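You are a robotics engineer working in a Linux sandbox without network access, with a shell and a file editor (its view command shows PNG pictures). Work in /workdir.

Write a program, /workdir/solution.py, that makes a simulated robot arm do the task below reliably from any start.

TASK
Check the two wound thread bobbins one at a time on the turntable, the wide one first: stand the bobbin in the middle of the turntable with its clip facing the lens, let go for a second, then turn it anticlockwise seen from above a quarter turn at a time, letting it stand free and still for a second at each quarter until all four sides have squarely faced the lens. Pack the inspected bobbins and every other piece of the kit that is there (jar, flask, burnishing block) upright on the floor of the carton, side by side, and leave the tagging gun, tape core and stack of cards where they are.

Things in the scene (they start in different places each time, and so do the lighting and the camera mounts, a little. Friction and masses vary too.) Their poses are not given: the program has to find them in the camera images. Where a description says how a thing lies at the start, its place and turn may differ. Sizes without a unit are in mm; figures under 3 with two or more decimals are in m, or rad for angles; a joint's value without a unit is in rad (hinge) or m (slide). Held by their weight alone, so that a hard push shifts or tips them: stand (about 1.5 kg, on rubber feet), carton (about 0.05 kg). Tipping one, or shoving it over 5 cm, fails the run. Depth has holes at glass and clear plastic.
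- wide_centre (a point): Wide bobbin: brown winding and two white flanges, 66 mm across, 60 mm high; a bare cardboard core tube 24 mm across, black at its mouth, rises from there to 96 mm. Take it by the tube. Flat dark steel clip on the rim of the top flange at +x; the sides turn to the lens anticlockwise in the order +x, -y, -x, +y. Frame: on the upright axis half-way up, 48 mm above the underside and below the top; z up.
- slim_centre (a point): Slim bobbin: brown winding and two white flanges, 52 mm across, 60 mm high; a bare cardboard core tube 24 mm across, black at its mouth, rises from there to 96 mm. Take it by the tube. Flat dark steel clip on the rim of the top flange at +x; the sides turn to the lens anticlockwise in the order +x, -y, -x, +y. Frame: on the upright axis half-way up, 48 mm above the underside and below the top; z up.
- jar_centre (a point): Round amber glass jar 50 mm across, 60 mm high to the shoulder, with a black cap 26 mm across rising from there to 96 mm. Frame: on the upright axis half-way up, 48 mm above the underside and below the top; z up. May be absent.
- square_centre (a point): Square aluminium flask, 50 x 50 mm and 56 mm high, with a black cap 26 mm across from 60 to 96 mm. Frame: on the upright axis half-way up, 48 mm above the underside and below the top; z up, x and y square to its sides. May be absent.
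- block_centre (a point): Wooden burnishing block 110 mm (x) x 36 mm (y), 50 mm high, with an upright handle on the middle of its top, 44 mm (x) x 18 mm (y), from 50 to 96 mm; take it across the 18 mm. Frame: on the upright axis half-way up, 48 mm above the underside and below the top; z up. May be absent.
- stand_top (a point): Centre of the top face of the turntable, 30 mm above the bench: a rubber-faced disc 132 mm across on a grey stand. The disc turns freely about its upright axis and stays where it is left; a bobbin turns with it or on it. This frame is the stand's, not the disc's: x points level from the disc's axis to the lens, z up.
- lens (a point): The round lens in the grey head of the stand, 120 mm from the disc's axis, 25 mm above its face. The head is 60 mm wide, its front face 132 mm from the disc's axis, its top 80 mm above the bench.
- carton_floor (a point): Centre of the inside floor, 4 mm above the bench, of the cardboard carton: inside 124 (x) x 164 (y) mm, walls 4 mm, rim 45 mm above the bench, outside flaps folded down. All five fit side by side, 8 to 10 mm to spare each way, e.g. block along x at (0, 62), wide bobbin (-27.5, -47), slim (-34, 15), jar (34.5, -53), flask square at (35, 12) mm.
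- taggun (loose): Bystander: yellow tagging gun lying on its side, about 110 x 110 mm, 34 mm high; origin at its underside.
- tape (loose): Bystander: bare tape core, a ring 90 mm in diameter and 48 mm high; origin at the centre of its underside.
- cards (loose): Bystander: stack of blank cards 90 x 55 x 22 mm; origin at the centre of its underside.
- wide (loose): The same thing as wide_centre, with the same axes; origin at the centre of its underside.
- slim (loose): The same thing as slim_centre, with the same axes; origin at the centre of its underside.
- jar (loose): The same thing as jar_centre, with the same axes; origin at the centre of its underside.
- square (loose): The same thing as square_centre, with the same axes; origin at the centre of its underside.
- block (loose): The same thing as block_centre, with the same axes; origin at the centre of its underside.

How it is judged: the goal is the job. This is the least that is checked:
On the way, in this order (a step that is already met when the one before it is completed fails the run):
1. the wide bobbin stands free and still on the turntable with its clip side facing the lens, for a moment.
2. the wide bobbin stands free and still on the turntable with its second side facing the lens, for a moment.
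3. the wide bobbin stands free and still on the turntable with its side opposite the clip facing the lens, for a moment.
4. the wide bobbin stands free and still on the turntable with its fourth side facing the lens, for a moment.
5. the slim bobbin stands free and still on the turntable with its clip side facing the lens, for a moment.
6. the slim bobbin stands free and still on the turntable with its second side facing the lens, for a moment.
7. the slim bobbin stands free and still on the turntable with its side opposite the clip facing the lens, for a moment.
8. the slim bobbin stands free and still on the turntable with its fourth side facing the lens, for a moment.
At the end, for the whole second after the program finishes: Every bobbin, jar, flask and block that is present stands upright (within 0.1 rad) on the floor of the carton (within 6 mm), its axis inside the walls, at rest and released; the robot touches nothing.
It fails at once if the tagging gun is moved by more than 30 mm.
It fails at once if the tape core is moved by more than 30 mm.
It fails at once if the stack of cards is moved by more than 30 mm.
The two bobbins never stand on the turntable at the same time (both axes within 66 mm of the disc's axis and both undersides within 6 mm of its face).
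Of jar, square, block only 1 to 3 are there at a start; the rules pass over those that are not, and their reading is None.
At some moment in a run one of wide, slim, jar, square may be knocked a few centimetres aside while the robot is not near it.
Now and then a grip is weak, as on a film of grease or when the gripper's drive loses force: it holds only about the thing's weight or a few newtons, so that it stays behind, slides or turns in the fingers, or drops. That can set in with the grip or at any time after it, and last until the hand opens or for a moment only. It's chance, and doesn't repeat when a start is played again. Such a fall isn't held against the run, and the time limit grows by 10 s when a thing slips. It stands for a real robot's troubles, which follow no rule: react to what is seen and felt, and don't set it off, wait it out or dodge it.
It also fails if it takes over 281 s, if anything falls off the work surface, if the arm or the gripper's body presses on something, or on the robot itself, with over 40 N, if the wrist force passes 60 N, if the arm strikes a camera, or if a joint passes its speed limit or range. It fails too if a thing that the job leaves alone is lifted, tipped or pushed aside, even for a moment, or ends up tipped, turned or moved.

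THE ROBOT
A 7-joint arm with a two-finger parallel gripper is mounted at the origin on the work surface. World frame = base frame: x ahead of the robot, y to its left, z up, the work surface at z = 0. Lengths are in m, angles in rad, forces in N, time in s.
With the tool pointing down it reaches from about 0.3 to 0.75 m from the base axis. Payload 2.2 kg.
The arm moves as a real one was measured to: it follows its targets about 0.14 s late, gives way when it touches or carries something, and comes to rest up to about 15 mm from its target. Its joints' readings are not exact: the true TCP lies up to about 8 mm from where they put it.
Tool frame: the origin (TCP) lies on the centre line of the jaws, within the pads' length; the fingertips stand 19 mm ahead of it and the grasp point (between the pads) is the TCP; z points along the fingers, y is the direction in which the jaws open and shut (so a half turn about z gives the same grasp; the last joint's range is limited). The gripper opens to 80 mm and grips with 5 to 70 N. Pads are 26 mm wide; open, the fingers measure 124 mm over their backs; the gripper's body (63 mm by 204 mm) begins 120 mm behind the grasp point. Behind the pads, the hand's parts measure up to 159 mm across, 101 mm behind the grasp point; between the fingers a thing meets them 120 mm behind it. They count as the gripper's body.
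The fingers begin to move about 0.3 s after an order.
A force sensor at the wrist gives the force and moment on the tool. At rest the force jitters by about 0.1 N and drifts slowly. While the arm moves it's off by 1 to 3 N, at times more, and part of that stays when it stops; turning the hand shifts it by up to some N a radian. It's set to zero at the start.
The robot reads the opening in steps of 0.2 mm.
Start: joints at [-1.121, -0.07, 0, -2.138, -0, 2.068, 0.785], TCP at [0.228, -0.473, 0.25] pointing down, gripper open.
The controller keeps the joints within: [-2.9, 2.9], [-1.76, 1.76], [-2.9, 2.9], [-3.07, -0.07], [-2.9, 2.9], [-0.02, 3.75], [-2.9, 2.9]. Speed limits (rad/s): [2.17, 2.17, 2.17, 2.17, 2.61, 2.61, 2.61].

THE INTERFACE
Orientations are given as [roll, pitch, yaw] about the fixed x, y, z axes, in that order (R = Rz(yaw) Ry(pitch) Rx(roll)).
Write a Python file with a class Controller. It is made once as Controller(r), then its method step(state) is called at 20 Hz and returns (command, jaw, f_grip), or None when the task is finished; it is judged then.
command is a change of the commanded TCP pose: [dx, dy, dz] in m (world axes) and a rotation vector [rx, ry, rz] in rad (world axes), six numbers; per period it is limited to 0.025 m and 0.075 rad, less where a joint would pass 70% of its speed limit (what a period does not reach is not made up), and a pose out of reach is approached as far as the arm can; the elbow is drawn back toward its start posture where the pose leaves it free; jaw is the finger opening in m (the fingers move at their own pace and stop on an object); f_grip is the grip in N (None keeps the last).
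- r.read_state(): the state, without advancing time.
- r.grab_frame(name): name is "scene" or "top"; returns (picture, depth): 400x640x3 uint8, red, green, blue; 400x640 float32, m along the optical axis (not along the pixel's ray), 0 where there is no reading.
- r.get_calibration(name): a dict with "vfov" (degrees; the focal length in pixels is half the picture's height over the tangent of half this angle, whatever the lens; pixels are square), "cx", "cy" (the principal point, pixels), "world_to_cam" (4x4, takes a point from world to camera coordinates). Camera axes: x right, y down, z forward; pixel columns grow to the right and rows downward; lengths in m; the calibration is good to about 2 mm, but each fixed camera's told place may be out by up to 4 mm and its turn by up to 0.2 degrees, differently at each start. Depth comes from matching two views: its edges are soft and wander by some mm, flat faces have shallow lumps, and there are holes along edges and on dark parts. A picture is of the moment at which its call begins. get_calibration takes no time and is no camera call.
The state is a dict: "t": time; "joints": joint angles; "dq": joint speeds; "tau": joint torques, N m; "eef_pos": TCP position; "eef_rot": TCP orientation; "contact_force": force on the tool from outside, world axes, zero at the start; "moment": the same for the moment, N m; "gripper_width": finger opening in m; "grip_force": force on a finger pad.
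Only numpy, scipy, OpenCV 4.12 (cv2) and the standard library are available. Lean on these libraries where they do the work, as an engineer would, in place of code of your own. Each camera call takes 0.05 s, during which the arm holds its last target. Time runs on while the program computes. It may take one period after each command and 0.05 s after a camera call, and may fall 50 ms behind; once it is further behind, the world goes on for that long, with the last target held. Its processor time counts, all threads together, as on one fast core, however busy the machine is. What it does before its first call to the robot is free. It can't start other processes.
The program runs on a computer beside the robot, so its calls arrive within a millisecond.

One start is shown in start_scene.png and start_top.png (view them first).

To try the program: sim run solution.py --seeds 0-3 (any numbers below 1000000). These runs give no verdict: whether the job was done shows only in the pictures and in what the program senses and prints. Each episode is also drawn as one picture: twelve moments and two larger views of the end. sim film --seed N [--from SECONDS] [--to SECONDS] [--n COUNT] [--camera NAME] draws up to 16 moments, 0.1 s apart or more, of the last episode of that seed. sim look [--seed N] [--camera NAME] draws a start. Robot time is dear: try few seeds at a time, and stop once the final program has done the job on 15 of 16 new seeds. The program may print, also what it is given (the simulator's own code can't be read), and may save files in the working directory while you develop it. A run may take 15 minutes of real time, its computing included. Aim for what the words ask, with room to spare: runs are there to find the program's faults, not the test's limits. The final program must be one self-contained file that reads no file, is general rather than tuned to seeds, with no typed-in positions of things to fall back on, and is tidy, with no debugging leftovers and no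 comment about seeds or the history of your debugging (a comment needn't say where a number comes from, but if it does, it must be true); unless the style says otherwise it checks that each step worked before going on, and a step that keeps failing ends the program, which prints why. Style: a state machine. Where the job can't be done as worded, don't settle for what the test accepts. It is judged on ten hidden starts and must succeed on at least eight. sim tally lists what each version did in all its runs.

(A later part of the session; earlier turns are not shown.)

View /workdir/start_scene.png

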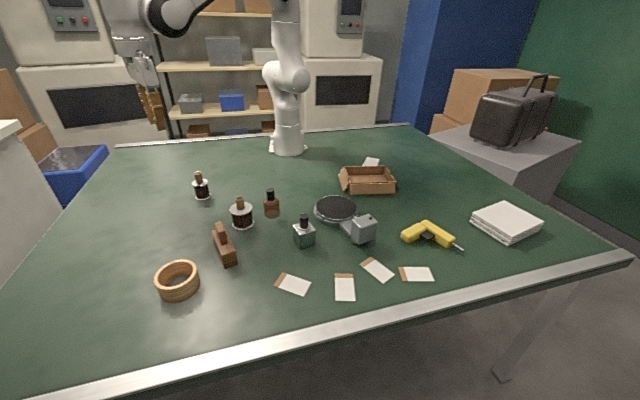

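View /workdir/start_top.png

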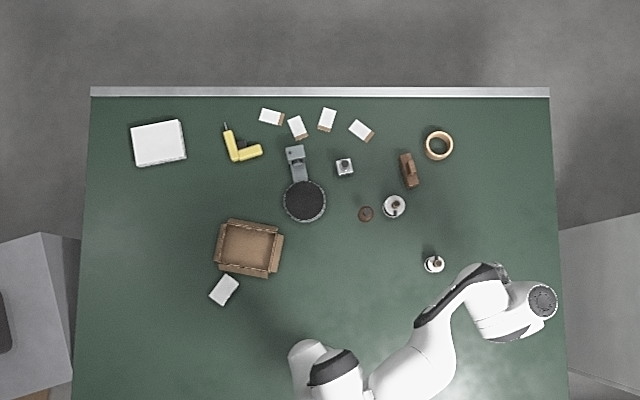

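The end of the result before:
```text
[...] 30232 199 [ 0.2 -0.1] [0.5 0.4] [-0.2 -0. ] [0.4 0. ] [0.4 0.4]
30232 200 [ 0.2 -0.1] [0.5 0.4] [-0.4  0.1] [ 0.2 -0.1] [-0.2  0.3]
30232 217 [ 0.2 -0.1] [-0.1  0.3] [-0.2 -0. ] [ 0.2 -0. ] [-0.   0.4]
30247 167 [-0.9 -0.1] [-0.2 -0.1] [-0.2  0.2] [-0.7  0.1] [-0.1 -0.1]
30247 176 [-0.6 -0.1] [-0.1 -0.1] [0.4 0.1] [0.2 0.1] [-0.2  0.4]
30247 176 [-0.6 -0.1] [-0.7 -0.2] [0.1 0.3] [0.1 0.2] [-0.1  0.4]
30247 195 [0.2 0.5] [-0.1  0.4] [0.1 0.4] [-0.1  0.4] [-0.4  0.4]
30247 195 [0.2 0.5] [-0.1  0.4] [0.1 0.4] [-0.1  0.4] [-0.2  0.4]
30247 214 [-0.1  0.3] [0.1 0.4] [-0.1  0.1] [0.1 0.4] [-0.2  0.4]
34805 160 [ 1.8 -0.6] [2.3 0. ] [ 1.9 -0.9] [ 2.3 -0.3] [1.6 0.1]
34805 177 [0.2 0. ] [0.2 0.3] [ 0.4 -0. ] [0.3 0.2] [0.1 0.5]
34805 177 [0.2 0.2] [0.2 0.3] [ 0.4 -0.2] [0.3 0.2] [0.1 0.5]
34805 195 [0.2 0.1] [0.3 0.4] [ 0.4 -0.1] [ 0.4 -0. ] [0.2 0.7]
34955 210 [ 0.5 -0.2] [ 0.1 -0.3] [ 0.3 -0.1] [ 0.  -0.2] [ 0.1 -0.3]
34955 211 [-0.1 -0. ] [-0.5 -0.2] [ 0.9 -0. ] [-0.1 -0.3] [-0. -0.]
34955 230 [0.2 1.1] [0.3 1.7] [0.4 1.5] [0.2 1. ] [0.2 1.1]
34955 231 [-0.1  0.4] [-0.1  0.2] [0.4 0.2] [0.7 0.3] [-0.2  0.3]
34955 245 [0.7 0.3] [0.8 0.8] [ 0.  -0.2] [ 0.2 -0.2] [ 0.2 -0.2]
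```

```bash
cd /workdir && md5sum solution.py && sim run solution.py --seeds 300-307 > g1.txt 2>&1; cat g1.txt
```

```text
8640090d6377271de29326236bccc9d0  solution.py
seed 300: ran (180.32 s, 4.12 s of it while the program computed)
  peaks (forces smoothed over 0.04 s; joint_speed as a share of its limit): {'wrist_N': 13.03, 'joint_speed': 0.54}
  printed:
       1.1 s  found wide, slim, square, block, jar
      18.6 s  wide: side 1 shown, +0.4 deg and 2.4 mm off
      26.7 s  wide: side 2 shown, -0.5 deg and 1.0 mm off
      35.1 s  wide: side 3 shown, +0.1 deg and 1.3 mm off
      43.2 s  wide: side 4 shown, +0.9 deg and 1.3 mm off
      53.1 s  wide: moving it up to make room
      60.6 s  wide: packed
      67.3 s  slim: the grip weakened
      83.8 s  slim: side 1 shown, +1.1 deg and 3.0 mm off
      92.1 s  slim: side 2 shown, -0.3 deg and 2.5 mm off
     100.4 s  slim: side 3 shown, +0.4 deg and 3.2 mm off
     108.8 s  slim: side 4 shown, +1.1 deg and 1.8 mm off
     120.9 s  slim: packed
     141.3 s  square: packed
     161.7 s  block: packed
     178.4 s  jar: packed
     178.8 s  done
seed 301: ran (153.95 s, 3.15 s of it while the program computed)
  peaks (forces smoothed over 0.04 s; joint_speed as a share of its limit): {'wrist_N': 10.33, 'joint_speed': 0.56}
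  printed:
       1.1 s  found wide, slim, jar
      13.4 s  wide: the grip weakened
      26.0 s  wide: the grip weakened
      44.2 s  wide: side 1 shown, +0.3 deg and 4.5 mm off
      52.7 s  wide: side 2 shown, +1.5 deg and 2.9 mm off
      61.3 s  wide: side 3 shown, +0.5 deg and 2.0 mm off
      69.7 s  wide: side 4 shown, +0.2 deg and 1.8 mm off
      80.6 s  wide: packed
      97.5 s  slim: side 1 shown, -3.0 deg and 1.2 mm off
     105.9 s  slim: side 2 shown, +0.3 deg and 1.8 mm off
     114.2 s  slim: side 3 shown, +1.3 deg and 1.4 mm off
     122.5 s  slim: side 4 shown, -0.5 deg and 1.9 mm off
     134.1 s  slim: packed
     151.7 s  slim: has been moved by 2 mm
     152.1 s  jar: packed
     152.4 s  done
seed 302: ran (182.05 s, 4.6 s of it while the program computed)
  peaks (forces smoothed over 0.04 s; joint_speed as a share of its limit): {'wrist_N': 11.76, 'joint_speed': 0.6}
  printed:
       1.1 s  found wide, slim, square, block, jar
      21.8 s  wide: side 1 shown, -0.1 deg and 3.6 mm off
      30.2 s  wide: side 2 shown, +0.1 deg and 2.6 mm off
      38.8 s  wide: side 3 shown, -0.9 deg and 1.1 mm off
      47.1 s  wide: side 4 shown, +0.6 deg and 2.2 mm off
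      57.5 s  wide: moving it up to make room
      65.0 s  wide: packed
      81.2 s  slim: side 1 shown, +0.5 deg and 0.6 mm off
      89.5 s  slim: side 2 shown, +0.8 deg and 1.6 mm off
      97.9 s  slim: side 3 shown, -0.0 deg and 2.3 mm off
     106.3 s  slim: side 4 shown, +1.9 deg and 2.9 mm off
     119.0 s  slim: packed
     139.1 s  square: packed
     161.3 s  block: packed
     180.1 s  jar: packed
     180.4 s  done
seed 303: ran (177.46 s, 4.31 s of it while the program computed)
  peaks (forces smoothed over 0.04 s; joint_speed as a share of its limit): {'wrist_N': 11.52, 'joint_speed': 0.69}
  printed:
       1.1 s  found wide, slim, square, block, jar
      19.1 s  wide: side 1 shown, -0.1 deg and 3.7 mm off
      27.4 s  wide: side 2 shown, -1.0 deg and 2.0 mm off
      35.8 s  wide: side 3 shown, +0.0 deg and 3.0 mm off
      43.9 s  wide: side 4 shown, +0.7 deg and 2.6 mm off
      54.1 s  wide: moving it up to make room
      62.0 s  square: has been moved by 36 mm
      62.3 s  wide: packed
      76.9 s  slim: side 1 shown, -0.4 deg and 0.8 mm off
      85.3 s  slim: side 2 shown, -3.9 deg and 2.5 mm off
      93.7 s  slim: side 3 shown, -2.9 deg and 4.1 mm off
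     101.9 s  slim: side 4 shown, +2.1 deg and 2.5 mm off
     114.5 s  slim: packed
     134.9 s  square: packed
     155.4 s  block: packed
     175.5 s  jar: packed
     175.9 s  done
seed 304: ran (179.32 s, 3.48 s of it while the program computed)
  peaks (forces smoothed over 0.04 s; joint_speed as a share of its limit): {'wrist_N': 10.19, 'joint_speed': 0.56}
  printed:
       1.1 s  found wide, slim, block, jar
      12.1 s  wide: the grip weakened
      23.9 s  wide: the grip weakened
      42.1 s  wide: side 1 shown, +1.0 deg and 3.6 mm off
      50.9 s  wide: side 2 shown, -1.5 deg and 1.3 mm off
      59.6 s  wide: side 3 shown, +0.5 deg and 2.2 mm off
      68.0 s  wide: side 4 shown, +1.2 deg and 2.4 mm off
      79.1 s  wide: packed
      95.7 s  slim: side 1 shown, +0.7 deg and 0.8 mm off
     104.4 s  slim: side 2 shown, -1.9 deg and 1.9 mm off
     113.1 s  slim: side 3 shown, -1.5 deg and 2.8 mm off
     121.3 s  slim: side 4 shown, +3.0 deg and 2.5 mm off
     134.8 s  slim: packed
     157.1 s  block: packed
     177.4 s  jar: packed
     177.7 s  done
seed 305: ran (192.14 s, 4.14 s of it while the program computed)
  peaks (forces smoothed over 0.04 s; joint_speed as a share of its limit): {'wrist_N': 11.84, 'joint_speed': 0.68}
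  printed:
       1.1 s  found wide, slim, square, block, jar
      19.4 s  slim: has been moved by 55 mm
      19.7 s  wide: side 1 shown, -0.0 deg and 2.3 mm off
      28.0 s  wide: side 2 shown, -0.5 deg and 1.2 mm off
      36.4 s  wide: side 3 shown, -0.2 deg and 3.7 mm off
      44.8 s  wide: side 4 shown, +0.5 deg and 2.2 mm off
      54.9 s  wide: moving it up to make room
      62.6 s  wide: packed
      78.3 s  slim: side 1 shown, -0.1 deg and 2.5 mm off
      86.7 s  slim: side 2 shown, +0.1 deg and 1.2 mm off
      95.1 s  slim: side 3 shown, -0.8 deg and 1.3 mm off
     103.4 s  slim: side 4 shown, +2.0 deg and 1.6 mm off
     116.0 s  slim: packed
     135.5 s  square: moving it up to make room
     143.8 s  square: moving it up to make room
     152.0 s  square: packed
     171.8 s  block: packed
     190.2 s  jar: packed
     190.6 s  done
seed 306: ran (143.6 s, 3.15 s of it while the program computed)
  peaks (forces smoothed over 0.04 s; joint_speed as a share of its limit): {'wrist_N': 12.64, 'joint_speed': 0.53}
  printed:
       1.1 s  found wide, slim, square
      19.7 s  wide: side 1 shown, +0.3 deg and 5.4 mm off
      28.9 s  wide: side 2 shown, -0.1 deg and 3.6 mm off
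      38.0 s  wide: side 3 shown, +0.2 deg and 2.8 mm off
      46.1 s  wide: side 4 shown, +2.0 deg and 2.8 mm off
      50.7 s  wide: the grip weakened
      71.0 s  wide: packed
      86.3 s  slim: side 1 shown, +0.7 deg and 1.5 mm off
      94.7 s  slim: side 2 shown, -1.5 deg and 2.0 mm off
     103.0 s  slim: side 3 shown, -0.4 deg and 2.7 mm off
     111.5 s  slim: side 4 shown, +1.8 deg and 0.3 mm off
     123.2 s  slim: packed
     141.7 s  square: packed
     142.0 s  done
seed 307: ran (194.85 s, 3.8 s of it while the program computed)
  peaks (forces smoothed over 0.04 s; joint_speed as a share of its limit): {'wrist_N': 10.8, 'joint_speed': 0.61}
  printed:
       1.1 s  found wide, slim, square, block, jar
      20.9 s  wide: side 1 shown, +0.2 deg and 0.9 mm off
      29.1 s  wide: side 2 shown, +0.6 deg and 1.9 mm off
      37.6 s  wide: side 3 shown, +0.4 deg and 2.1 mm off
      45.2 s  wide: side 4 shown, +2.0 deg and 0.6 mm off
      61.0 s  wide: moving it up to make room
      68.5 s  wide: packed
      74.4 s  slim: the grip weakened
      89.7 s  slim: side 1 shown, +2.8 deg and 1.7 mm off
      98.0 s  slim: side 2 shown, +1.2 deg and 2.6 mm off
     106.4 s  slim: side 3 shown, +1.5 deg and 2.5 mm off
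     114.8 s  slim: side 4 shown, +0.8 deg and 1.2 mm off
     126.4 s  slim: packed
     145.5 s  square: moving it up to make room
     153.8 s  square: packed
     173.8 s  block: packed
     193.0 s  jar: packed
     193.3 s  done
seed 300 drawn, picture: /workdir/pics/film_80_300.png
seed 301 drawn, picture: /workdir/pics/film_80_301.png
seed 302 drawn, picture: /workdir/pics/film_80_302.png
seed 303 drawn, picture: /workdir/pics/film_80_303.png
seed 304 drawn, picture: /workdir/pics/film_80_304.png
seed 305 drawn, picture: /workdir/pics/film_80_305.png
seed 306 drawn, picture: /workdir/pics/film_80_306.png
seed 307 drawn, picture: /workdir/pics/film_80_307.png
8 run
```

```bash
cd /workdir && python3 -c "
import cv2
print(cv2.imread('pics/film_80_300.png').shape)"
```

View /workdir/pics/film_80_303.png

```text
(1125, 1200, 3)
```

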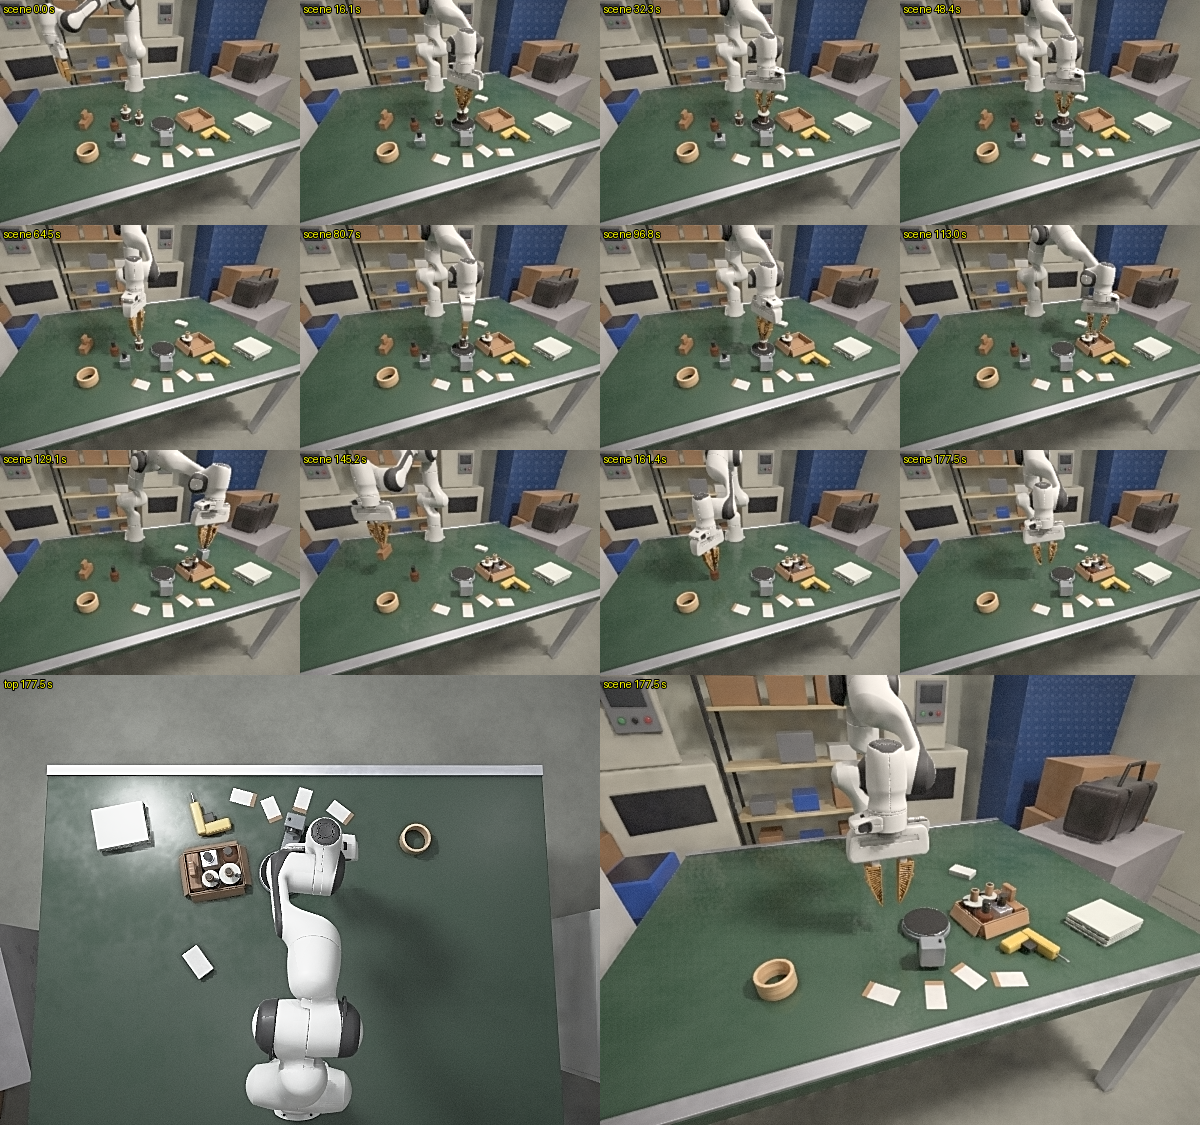

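```bash
cd /workdir && sim run solution.py --seeds 308-315 > g2.txt 2>&1; cat g2.txt
```

```text
seed 308: ran (200.83 s, 4.53 s of it while the program computed)
  peaks (forces smoothed over 0.04 s; joint_speed as a share of its limit): {'wrist_N': 13.62, 'joint_speed': 0.58}
  printed:
       1.1 s  found wide, slim, square, block, jar
      21.3 s  wide: side 1 shown, +0.8 deg and 5.7 mm off
      29.6 s  wide: side 2 shown, -0.3 deg and 2.9 mm off
      37.9 s  wide: side 3 shown, -0.8 deg and 1.5 mm off
      46.3 s  wide: side 4 is not yet squarely before the lens
      58.2 s  slim: has been moved by 52 mm
      58.2 s  wide: side 4 shown, +0.2 deg and 2.4 mm off
      68.4 s  wide: moving it up to make room
      76.4 s  wide: packed
      93.2 s  slim: side 1 shown, +0.6 deg and 0.7 mm off
     101.5 s  slim: side 2 shown, +1.8 deg and 1.1 mm off
     110.0 s  slim: side 3 shown, -0.5 deg and 1.2 mm off
     118.5 s  slim: side 4 shown, +2.4 deg and 3.6 mm off
     130.5 s  slim: packed
     140.0 s  square: the grip weakened
     160.1 s  wide: has been moved by 2 mm
     160.3 s  square: packed
     180.9 s  block: packed
     198.9 s  jar: packed
     199.2 s  done
seed 309: ran (211.29 s, 5.34 s of it while the program computed)
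  peaks (forces smoothed over 0.04 s; joint_speed as a share of its limit): {'wrist_N': 12.23, 'joint_speed': 0.54}
  printed:
       1.1 s  found wide, slim, square, block, jar
      19.5 s  wide: side 1 shown, +0.7 deg and 4.2 mm off
      27.8 s  wide: side 2 shown, -1.7 deg and 1.1 mm off
      36.2 s  wide: side 3 shown, +1.0 deg and 2.6 mm off
      44.5 s  wide: side 4 is not yet squarely before the lens
      57.7 s  wide: side 4 shown, +0.3 deg and 1.0 mm off
      68.1 s  wide: moving it up to make room
      75.2 s  wide: packed
      92.4 s  slim: side 1 shown, +4.8 deg and 0.5 mm off
     100.8 s  slim: side 2 shown, -2.0 deg and 2.5 mm off
     109.4 s  slim: side 3 shown, +1.0 deg and 2.2 mm off
     117.8 s  slim: side 4 shown, +0.2 deg and 1.8 mm off
     130.2 s  slim: packed
     137.2 s  square: the grip weakened
     158.6 s  square: packed
     168.6 s  block: the grip weakened
     191.0 s  block: packed
     209.4 s  jar: packed
     209.7 s  done
seed 310: ran (172.71 s, 4.11 s of it while the program computed)
  peaks (forces smoothed over 0.04 s; joint_speed as a share of its limit): {'wrist_N': 11.35, 'joint_speed': 0.71}
  printed:
       1.1 s  found wide, slim, block, jar
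      20.2 s  wide: side 1 shown, -0.4 deg and 2.8 mm off
      28.6 s  wide: side 2 shown, -1.1 deg and 2.6 mm off
      37.1 s  wide: side 3 shown, +0.0 deg and 1.6 mm off
      45.5 s  wide: side 4 is not yet squarely before the lens
      57.8 s  wide: side 4 shown, -1.5 deg and 1.8 mm off
      67.9 s  wide: packed
      84.7 s  slim: side 1 shown, -1.0 deg and 1.7 mm off
      93.0 s  slim: side 2 shown, +0.4 deg and 2.2 mm off
     101.5 s  slim: side 3 shown, +1.0 deg and 1.2 mm off
     110.0 s  slim: side 4 shown, -0.3 deg and 1.3 mm off
     122.8 s  slim: packed
     130.5 s  block: the grip weakened
     151.3 s  block: packed
     170.8 s  jar: packed
     171.1 s  done
seed 311: ran (205.12 s, 3.82 s of it while the program computed)
  peaks (forces smoothed over 0.04 s; joint_speed as a share of its limit): {'wrist_N': 13.32, 'joint_speed': 0.59}
  printed:
       1.1 s  found wide, slim, square, block, jar
      20.7 s  wide: side 1 shown, -1.2 deg and 0.7 mm off
      29.5 s  wide: side 2 shown, -1.6 deg and 0.9 mm off
      38.0 s  slim: has been moved by 43 mm
      38.0 s  wide: side 3 is not yet squarely before the lens
      50.2 s  wide: side 3 shown, -1.1 deg and 1.9 mm off
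      59.0 s  wide: side 4 shown, -0.0 deg and 0.9 mm off
      70.5 s  wide: moving it up to make room
      78.8 s  wide: packed
      94.4 s  slim: side 1 is not yet squarely before the lens
     104.0 s  slim: side 1 shown, -0.5 deg and 2.5 mm off
     112.9 s  slim: side 2 shown, -1.3 deg and 1.5 mm off
     121.8 s  slim: side 3 shown, +2.6 deg and 2.2 mm off
     131.2 s  slim: side 4 shown, -0.4 deg and 1.3 mm off
     144.9 s  slim: packed
     163.9 s  square: packed
     184.3 s  block: packed
     184.6 s  slim: has been moved by 2 mm
     203.0 s  jar: packed
     203.6 s  done
seed 312: ran (171.78 s, 3.28 s of it while the program computed)
  peaks (forces smoothed over 0.04 s; joint_speed as a share of its limit): {'wrist_N': 10.92, 'joint_speed': 0.57}
  printed:
       1.1 s  found wide, slim, square
      20.7 s  wide: side 1 is not yet squarely before the lens
      24.3 s  wide: the fingers did not close on its neck
      26.4 s  wide: side 1 is not yet squarely before the lens
      32.6 s  wide: the grip weakened
      33.9 s  wide: side 1 is not yet squarely before the lens
      47.0 s  wide: side 1 shown, +0.4 deg and 0.5 mm off
      55.8 s  wide: side 2 is not yet squarely before the lens
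      67.5 s  wide: side 2 shown, -1.2 deg and 1.6 mm off
      75.9 s  wide: side 3 shown, -0.4 deg and 1.2 mm off
      84.2 s  wide: side 4 shown, +0.3 deg and 1.2 mm off
      94.7 s  wide: packed
     112.5 s  slim: side 1 shown, -0.9 deg and 1.5 mm off
     120.8 s  slim: side 2 shown, +1.0 deg and 2.9 mm off
     129.2 s  slim: side 3 shown, -0.4 deg and 1.1 mm off
     137.5 s  slim: side 4 shown, -0.2 deg and 0.9 mm off
     150.0 s  slim: packed
     169.9 s  square: packed
     170.2 s  done
seed 313: ran (193.61 s, 4.11 s of it while the program computed)
  peaks (forces smoothed over 0.04 s; joint_speed as a share of its limit): {'wrist_N': 10.0, 'joint_speed': 0.6}
  printed:
       1.1 s  found wide, slim, square, block, jar
      21.9 s  wide: side 1 shown, -1.2 deg and 1.3 mm off
      30.1 s  wide: side 2 shown, -0.4 deg and 0.6 mm off
      38.4 s  wide: side 3 shown, +0.7 deg and 1.2 mm off
      46.6 s  wide: side 4 shown, +0.6 deg and 2.0 mm off
      57.4 s  wide: moving it up to make room
      64.9 s  wide: packed
      65.9 s  square: has been moved by 43 mm
      79.8 s  slim: side 1 shown, +0.3 deg and 1.2 mm off
      88.3 s  slim: side 2 shown, +1.7 deg and 2.1 mm off
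      97.2 s  slim: side 3 shown, +0.3 deg and 1.9 mm off
     105.5 s  slim: side 4 shown, +0.3 deg and 2.0 mm off
     118.1 s  slim: packed
     128.4 s  square: the grip weakened
     152.2 s  square: packed
     172.8 s  block: packed
     191.7 s  jar: packed
     192.1 s  done
seed 314: ran (157.25 s, 4.3 s of it while the program computed)
  peaks (forces smoothed over 0.04 s; joint_speed as a share of its limit): {'wrist_N': 12.24, 'joint_speed': 0.53}
  printed:
       1.1 s  found wide, slim, jar
      19.8 s  wide: side 1 shown, +0.6 deg and 3.6 mm off
      28.3 s  wide: side 2 shown, +1.3 deg and 1.0 mm off
      37.0 s  slim: has been moved by 62 mm
      37.0 s  wide: side 3 shown, -1.0 deg and 1.8 mm off
      45.3 s  wide: side 4 shown, +0.0 deg and 1.2 mm off
      55.3 s  wide: packed
      64.7 s  slim: the grip weakened
      65.0 s  slim: slipped out of the fingers
      82.4 s  slim: side 1 shown, +1.6 deg and 0.8 mm off
      90.5 s  slim: side 2 shown, -0.0 deg and 3.5 mm off
     103.5 s  slim: side 3 shown, -1.7 deg and 2.4 mm off
     111.8 s  slim: side 4 shown, +2.2 deg and 0.7 mm off
     122.1 s  slim: packed
     123.4 s  jar: not found standing
     125.4 s  jar: has toppled; standing it up
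     131.4 s  jar: the fingers did not close on its neck
     132.3 s  jar: not found standing
     155.3 s  jar: packed
     155.7 s  done
seed 315: ran (199.99 s, 4.19 s of it while the program computed)
  peaks (forces smoothed over 0.04 s; joint_speed as a share of its limit): {'wrist_N': 13.96, 'joint_speed': 0.6}
  printed:
       1.1 s  found wide, slim, block, jar
      19.8 s  wide: side 1 shown, +0.9 deg and 2.6 mm off
      28.0 s  wide: side 2 shown, +0.4 deg and 2.2 mm off
      36.2 s  wide: side 3 shown, +0.0 deg and 1.7 mm off
      44.7 s  wide: side 4 shown, -0.2 deg and 1.0 mm off
      55.2 s  wide: packed
      70.9 s  slim: not found standing
      72.7 s  slim: has toppled; standing it up
     105.9 s  slim: side 1 shown, +2.5 deg and 1.3 mm off
     114.8 s  slim: side 2 shown, +0.6 deg and 1.0 mm off
     123.6 s  slim: side 3 shown, +1.2 deg and 0.9 mm off
     132.4 s  slim: side 4 shown, +2.4 deg and 1.3 mm off
     143.8 s  slim: packed
     153.1 s  block: the grip weakened
     154.6 s  block: felt no touchdown
     176.8 s  block: packed
     197.9 s  jar: packed
     198.2 s  done
seed 308 drawn, picture: /workdir/pics/film_88_308.png
seed 309 drawn, picture: /workdir/pics/film_88_309.png
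seed 310 drawn, picture: /workdir/pics/film_88_310.png
seed 311 drawn, picture: /workdir/pics/film_88_311.png
seed 312 drawn, picture: /workdir/pics/film_88_312.png
seed 313 drawn, picture: /workdir/pics/film_88_313.png
seed 314 drawn, picture: /workdir/pics/film_88_314.png
seed 315 drawn, picture: /workdir/pics/film_88_315.png
8 run
```

```bash
cd /workdir && python3 -c "
import cv2,glob,numpy as np
T=[];U=[]
for s in range(300,316):
    im=cv2.imread(glob.glob(f'pics/film_*_{s}.png')[0])
    a=cv2.resize(im[790:940,130:280],None,fx=2.6,fy=2.6,interpolation=cv2.INTER_CUBIC);cv2.putText(a,str(s),(3,18),0,.6,(0,255,255),2);T.append(a)
    a=cv2.resize(im[850:1000,910:1060],None,fx=2.6,fy=2.6,interpolation=cv2.INTER_CUBIC);cv2.putText(a,str(s),(3,18),0,.6,(0,255,255),2);U.append(a)
for n,X in (('o1.png',T),('o2.png',U)): cv2.imwrite(n,np.vstack([np.hstack(X[i:i+4]) for i in range(0,16,4)]))
"; sim tally | tail -4
```

View /workdir/o1.png

View /workdir/o2.png

```text
version 16, solution.py: 8 runs, on seeds 200-207; peak wrist force 14 N, highest fall 5 mm, largest shift of a thing to be left alone 0 mm
version 17, d34.py: 1 runs, on seeds 205; peak wrist force 9 N, highest fall 2 mm, largest shift of a thing to be left alone 0 mm
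version 18, dbg.py: 2 runs, on seeds 202,205; peak wrist force 14 N, highest fall 3 mm, largest shift of a thing to be left alone 0 mm
version 19, solution.py as it stands: 16 runs, on seeds 300-315; peak wrist force 14 N, highest fall 25 mm, largest shift of a thing to be left alone 0 mm
```

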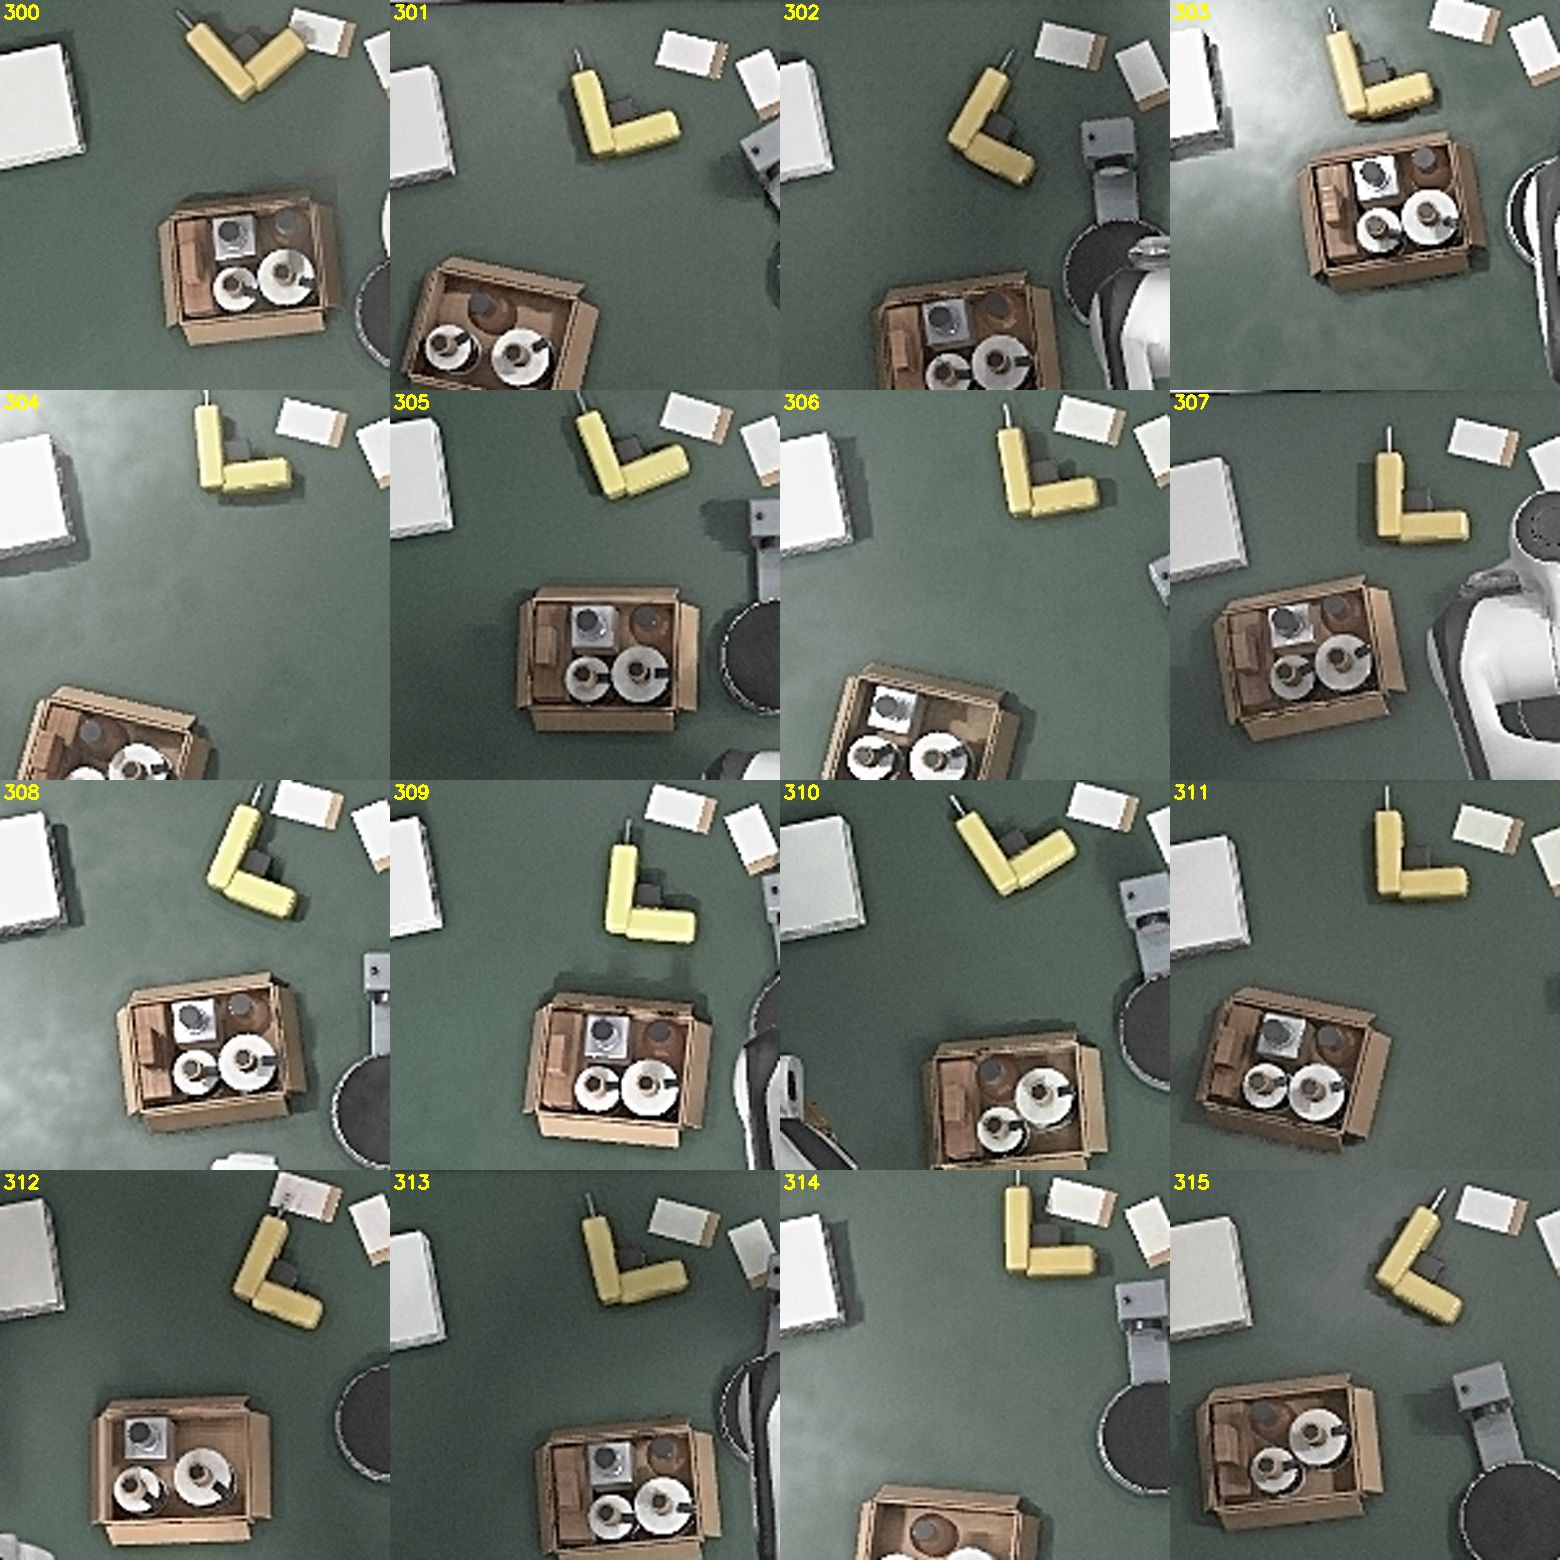

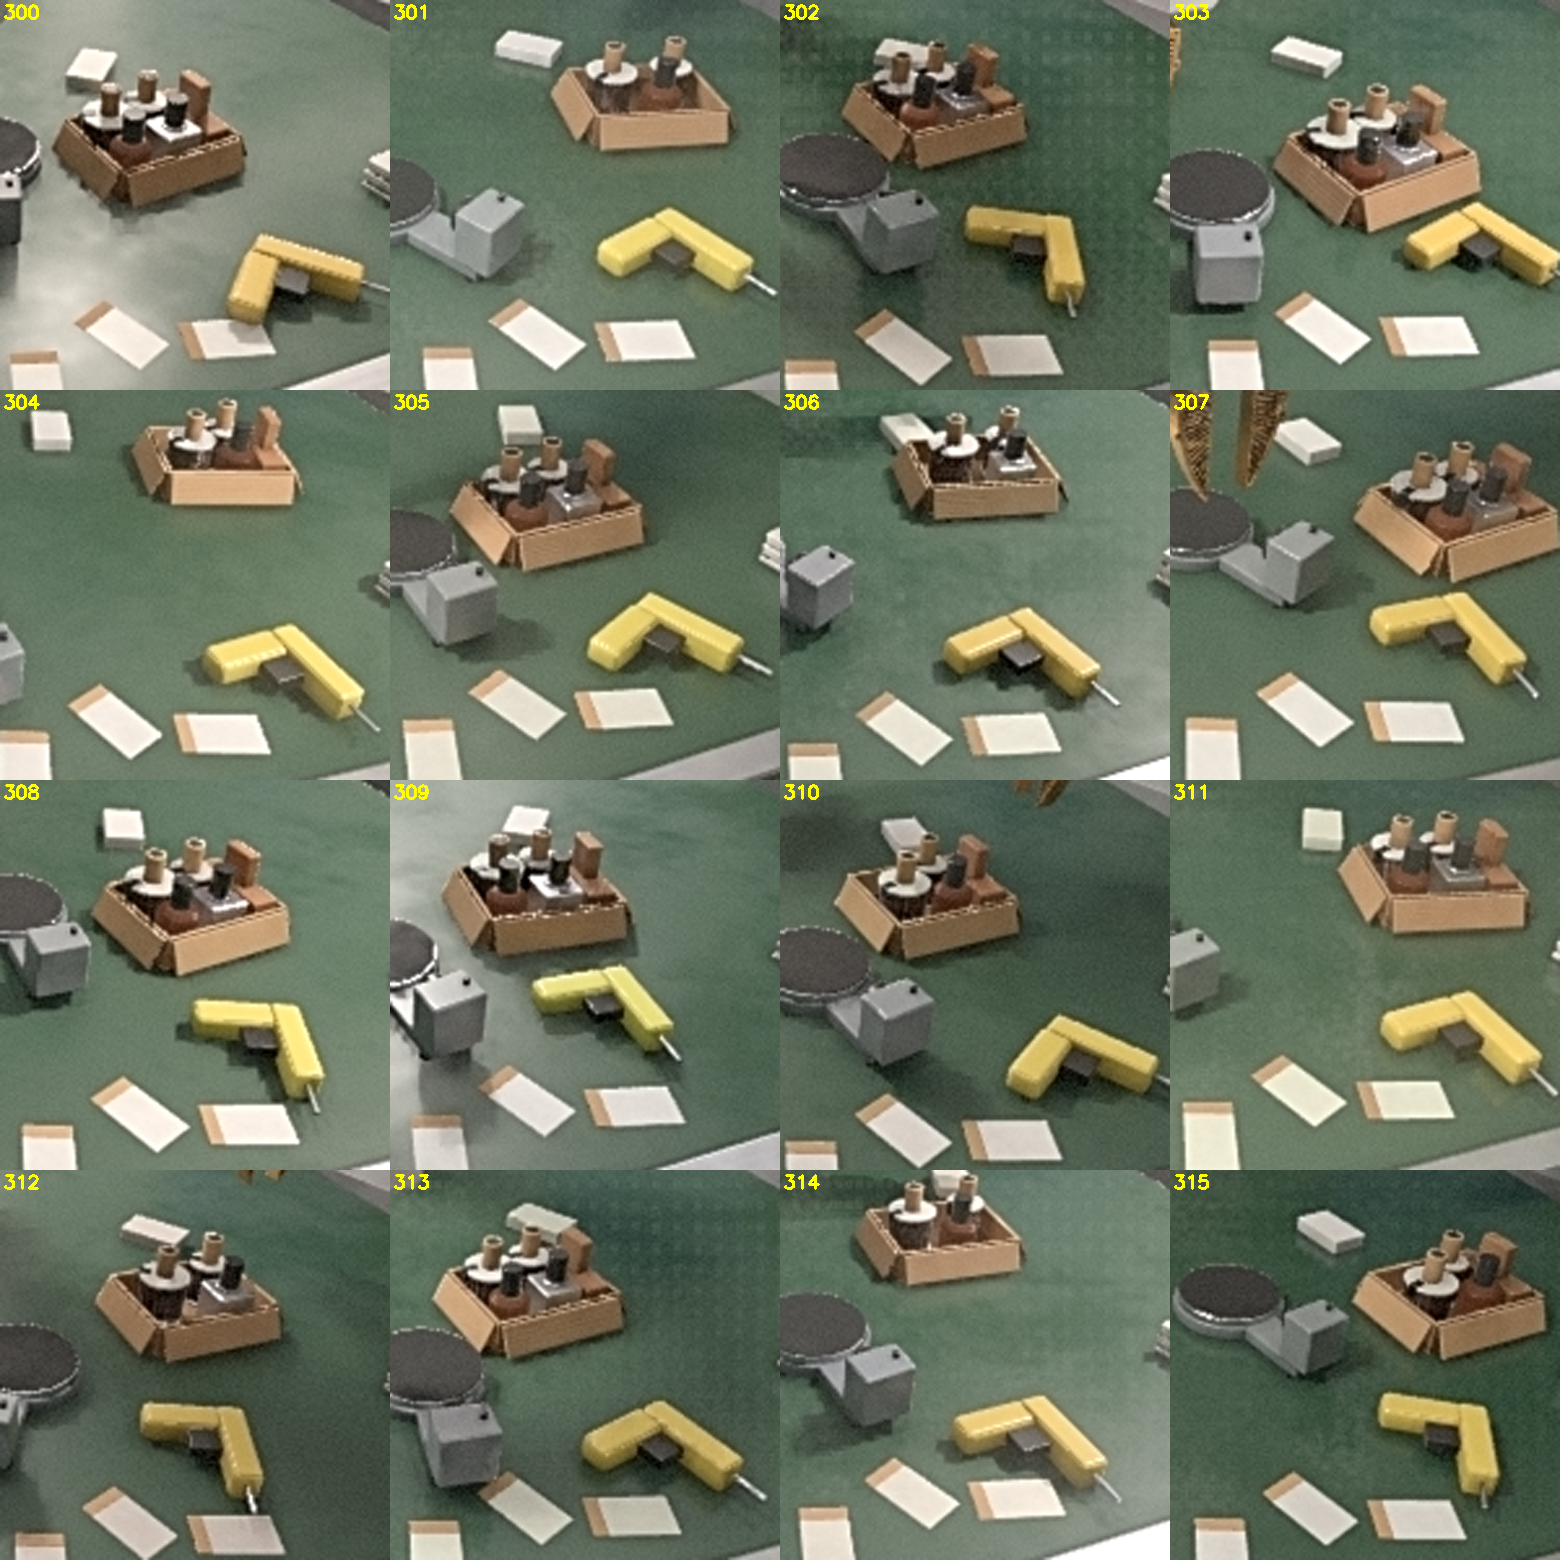

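```bash
cd /workdir && python3 -c "
import cv2,glob,numpy as np
U=[]
for s in (301,304,306,310,312,314,315):
    im=cv2.imread(glob.glob(f'pics/film_*_{s}.png')[0])
    a=im[800:1080,600:1200].copy();cv2.putText(a,str(s),(3,18),0,.6,(0,255,255),2);U.append(a)
U.append(U[0]*0)
cv2.imwrite('o1.png',np.vstack([np.hstack(U[i:i+2]) for i in range(0,8,2)]))
"; sim film --seed 314 --from 62 --to 68 --n 12 --camera scene; sim film --seed 314 --from 120 --to 150 --n 16 --camera top;  sim film --seed 315 --from 64 --to 73 --n 16 --camera scene; sim film --seed 312 --from 16 --to 35 --n 16 --camera top
```

View /workdir/o1.png

```text
picture: /workdir/pics/part_4_314.png
picture: /workdir/pics/part_5_314.png
picture: /workdir/pics/part_6_315.png
picture: /workdir/pics/part_7_312.png
```

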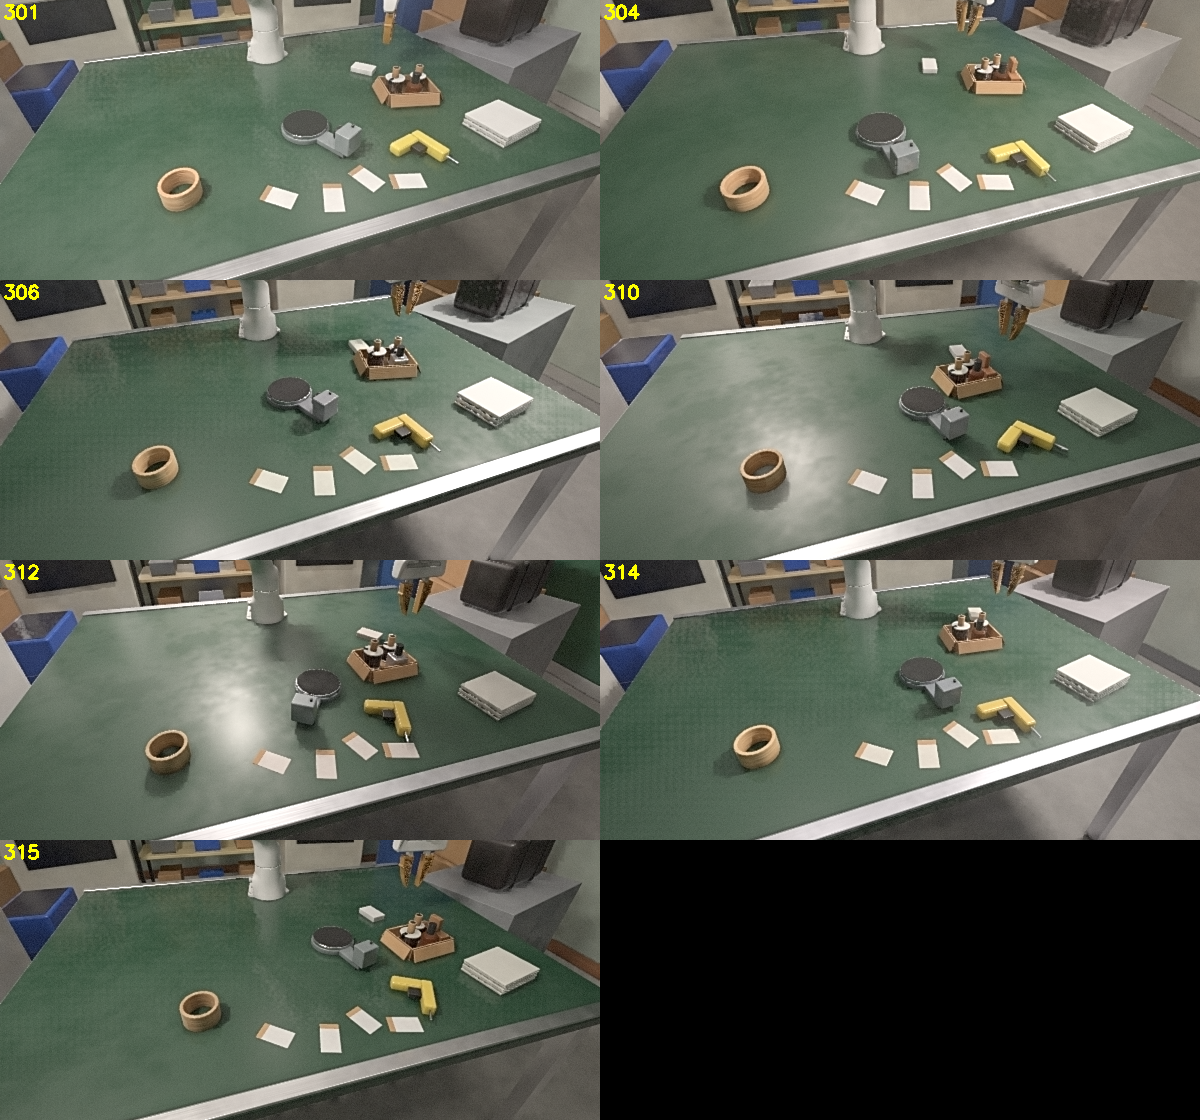

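View /workdir/pics/part_5_314.png

View /workdir/pics/part_6_315.png

View /workdir/pics/part_7_312.png

View /workdir/pics/part_4_314.png

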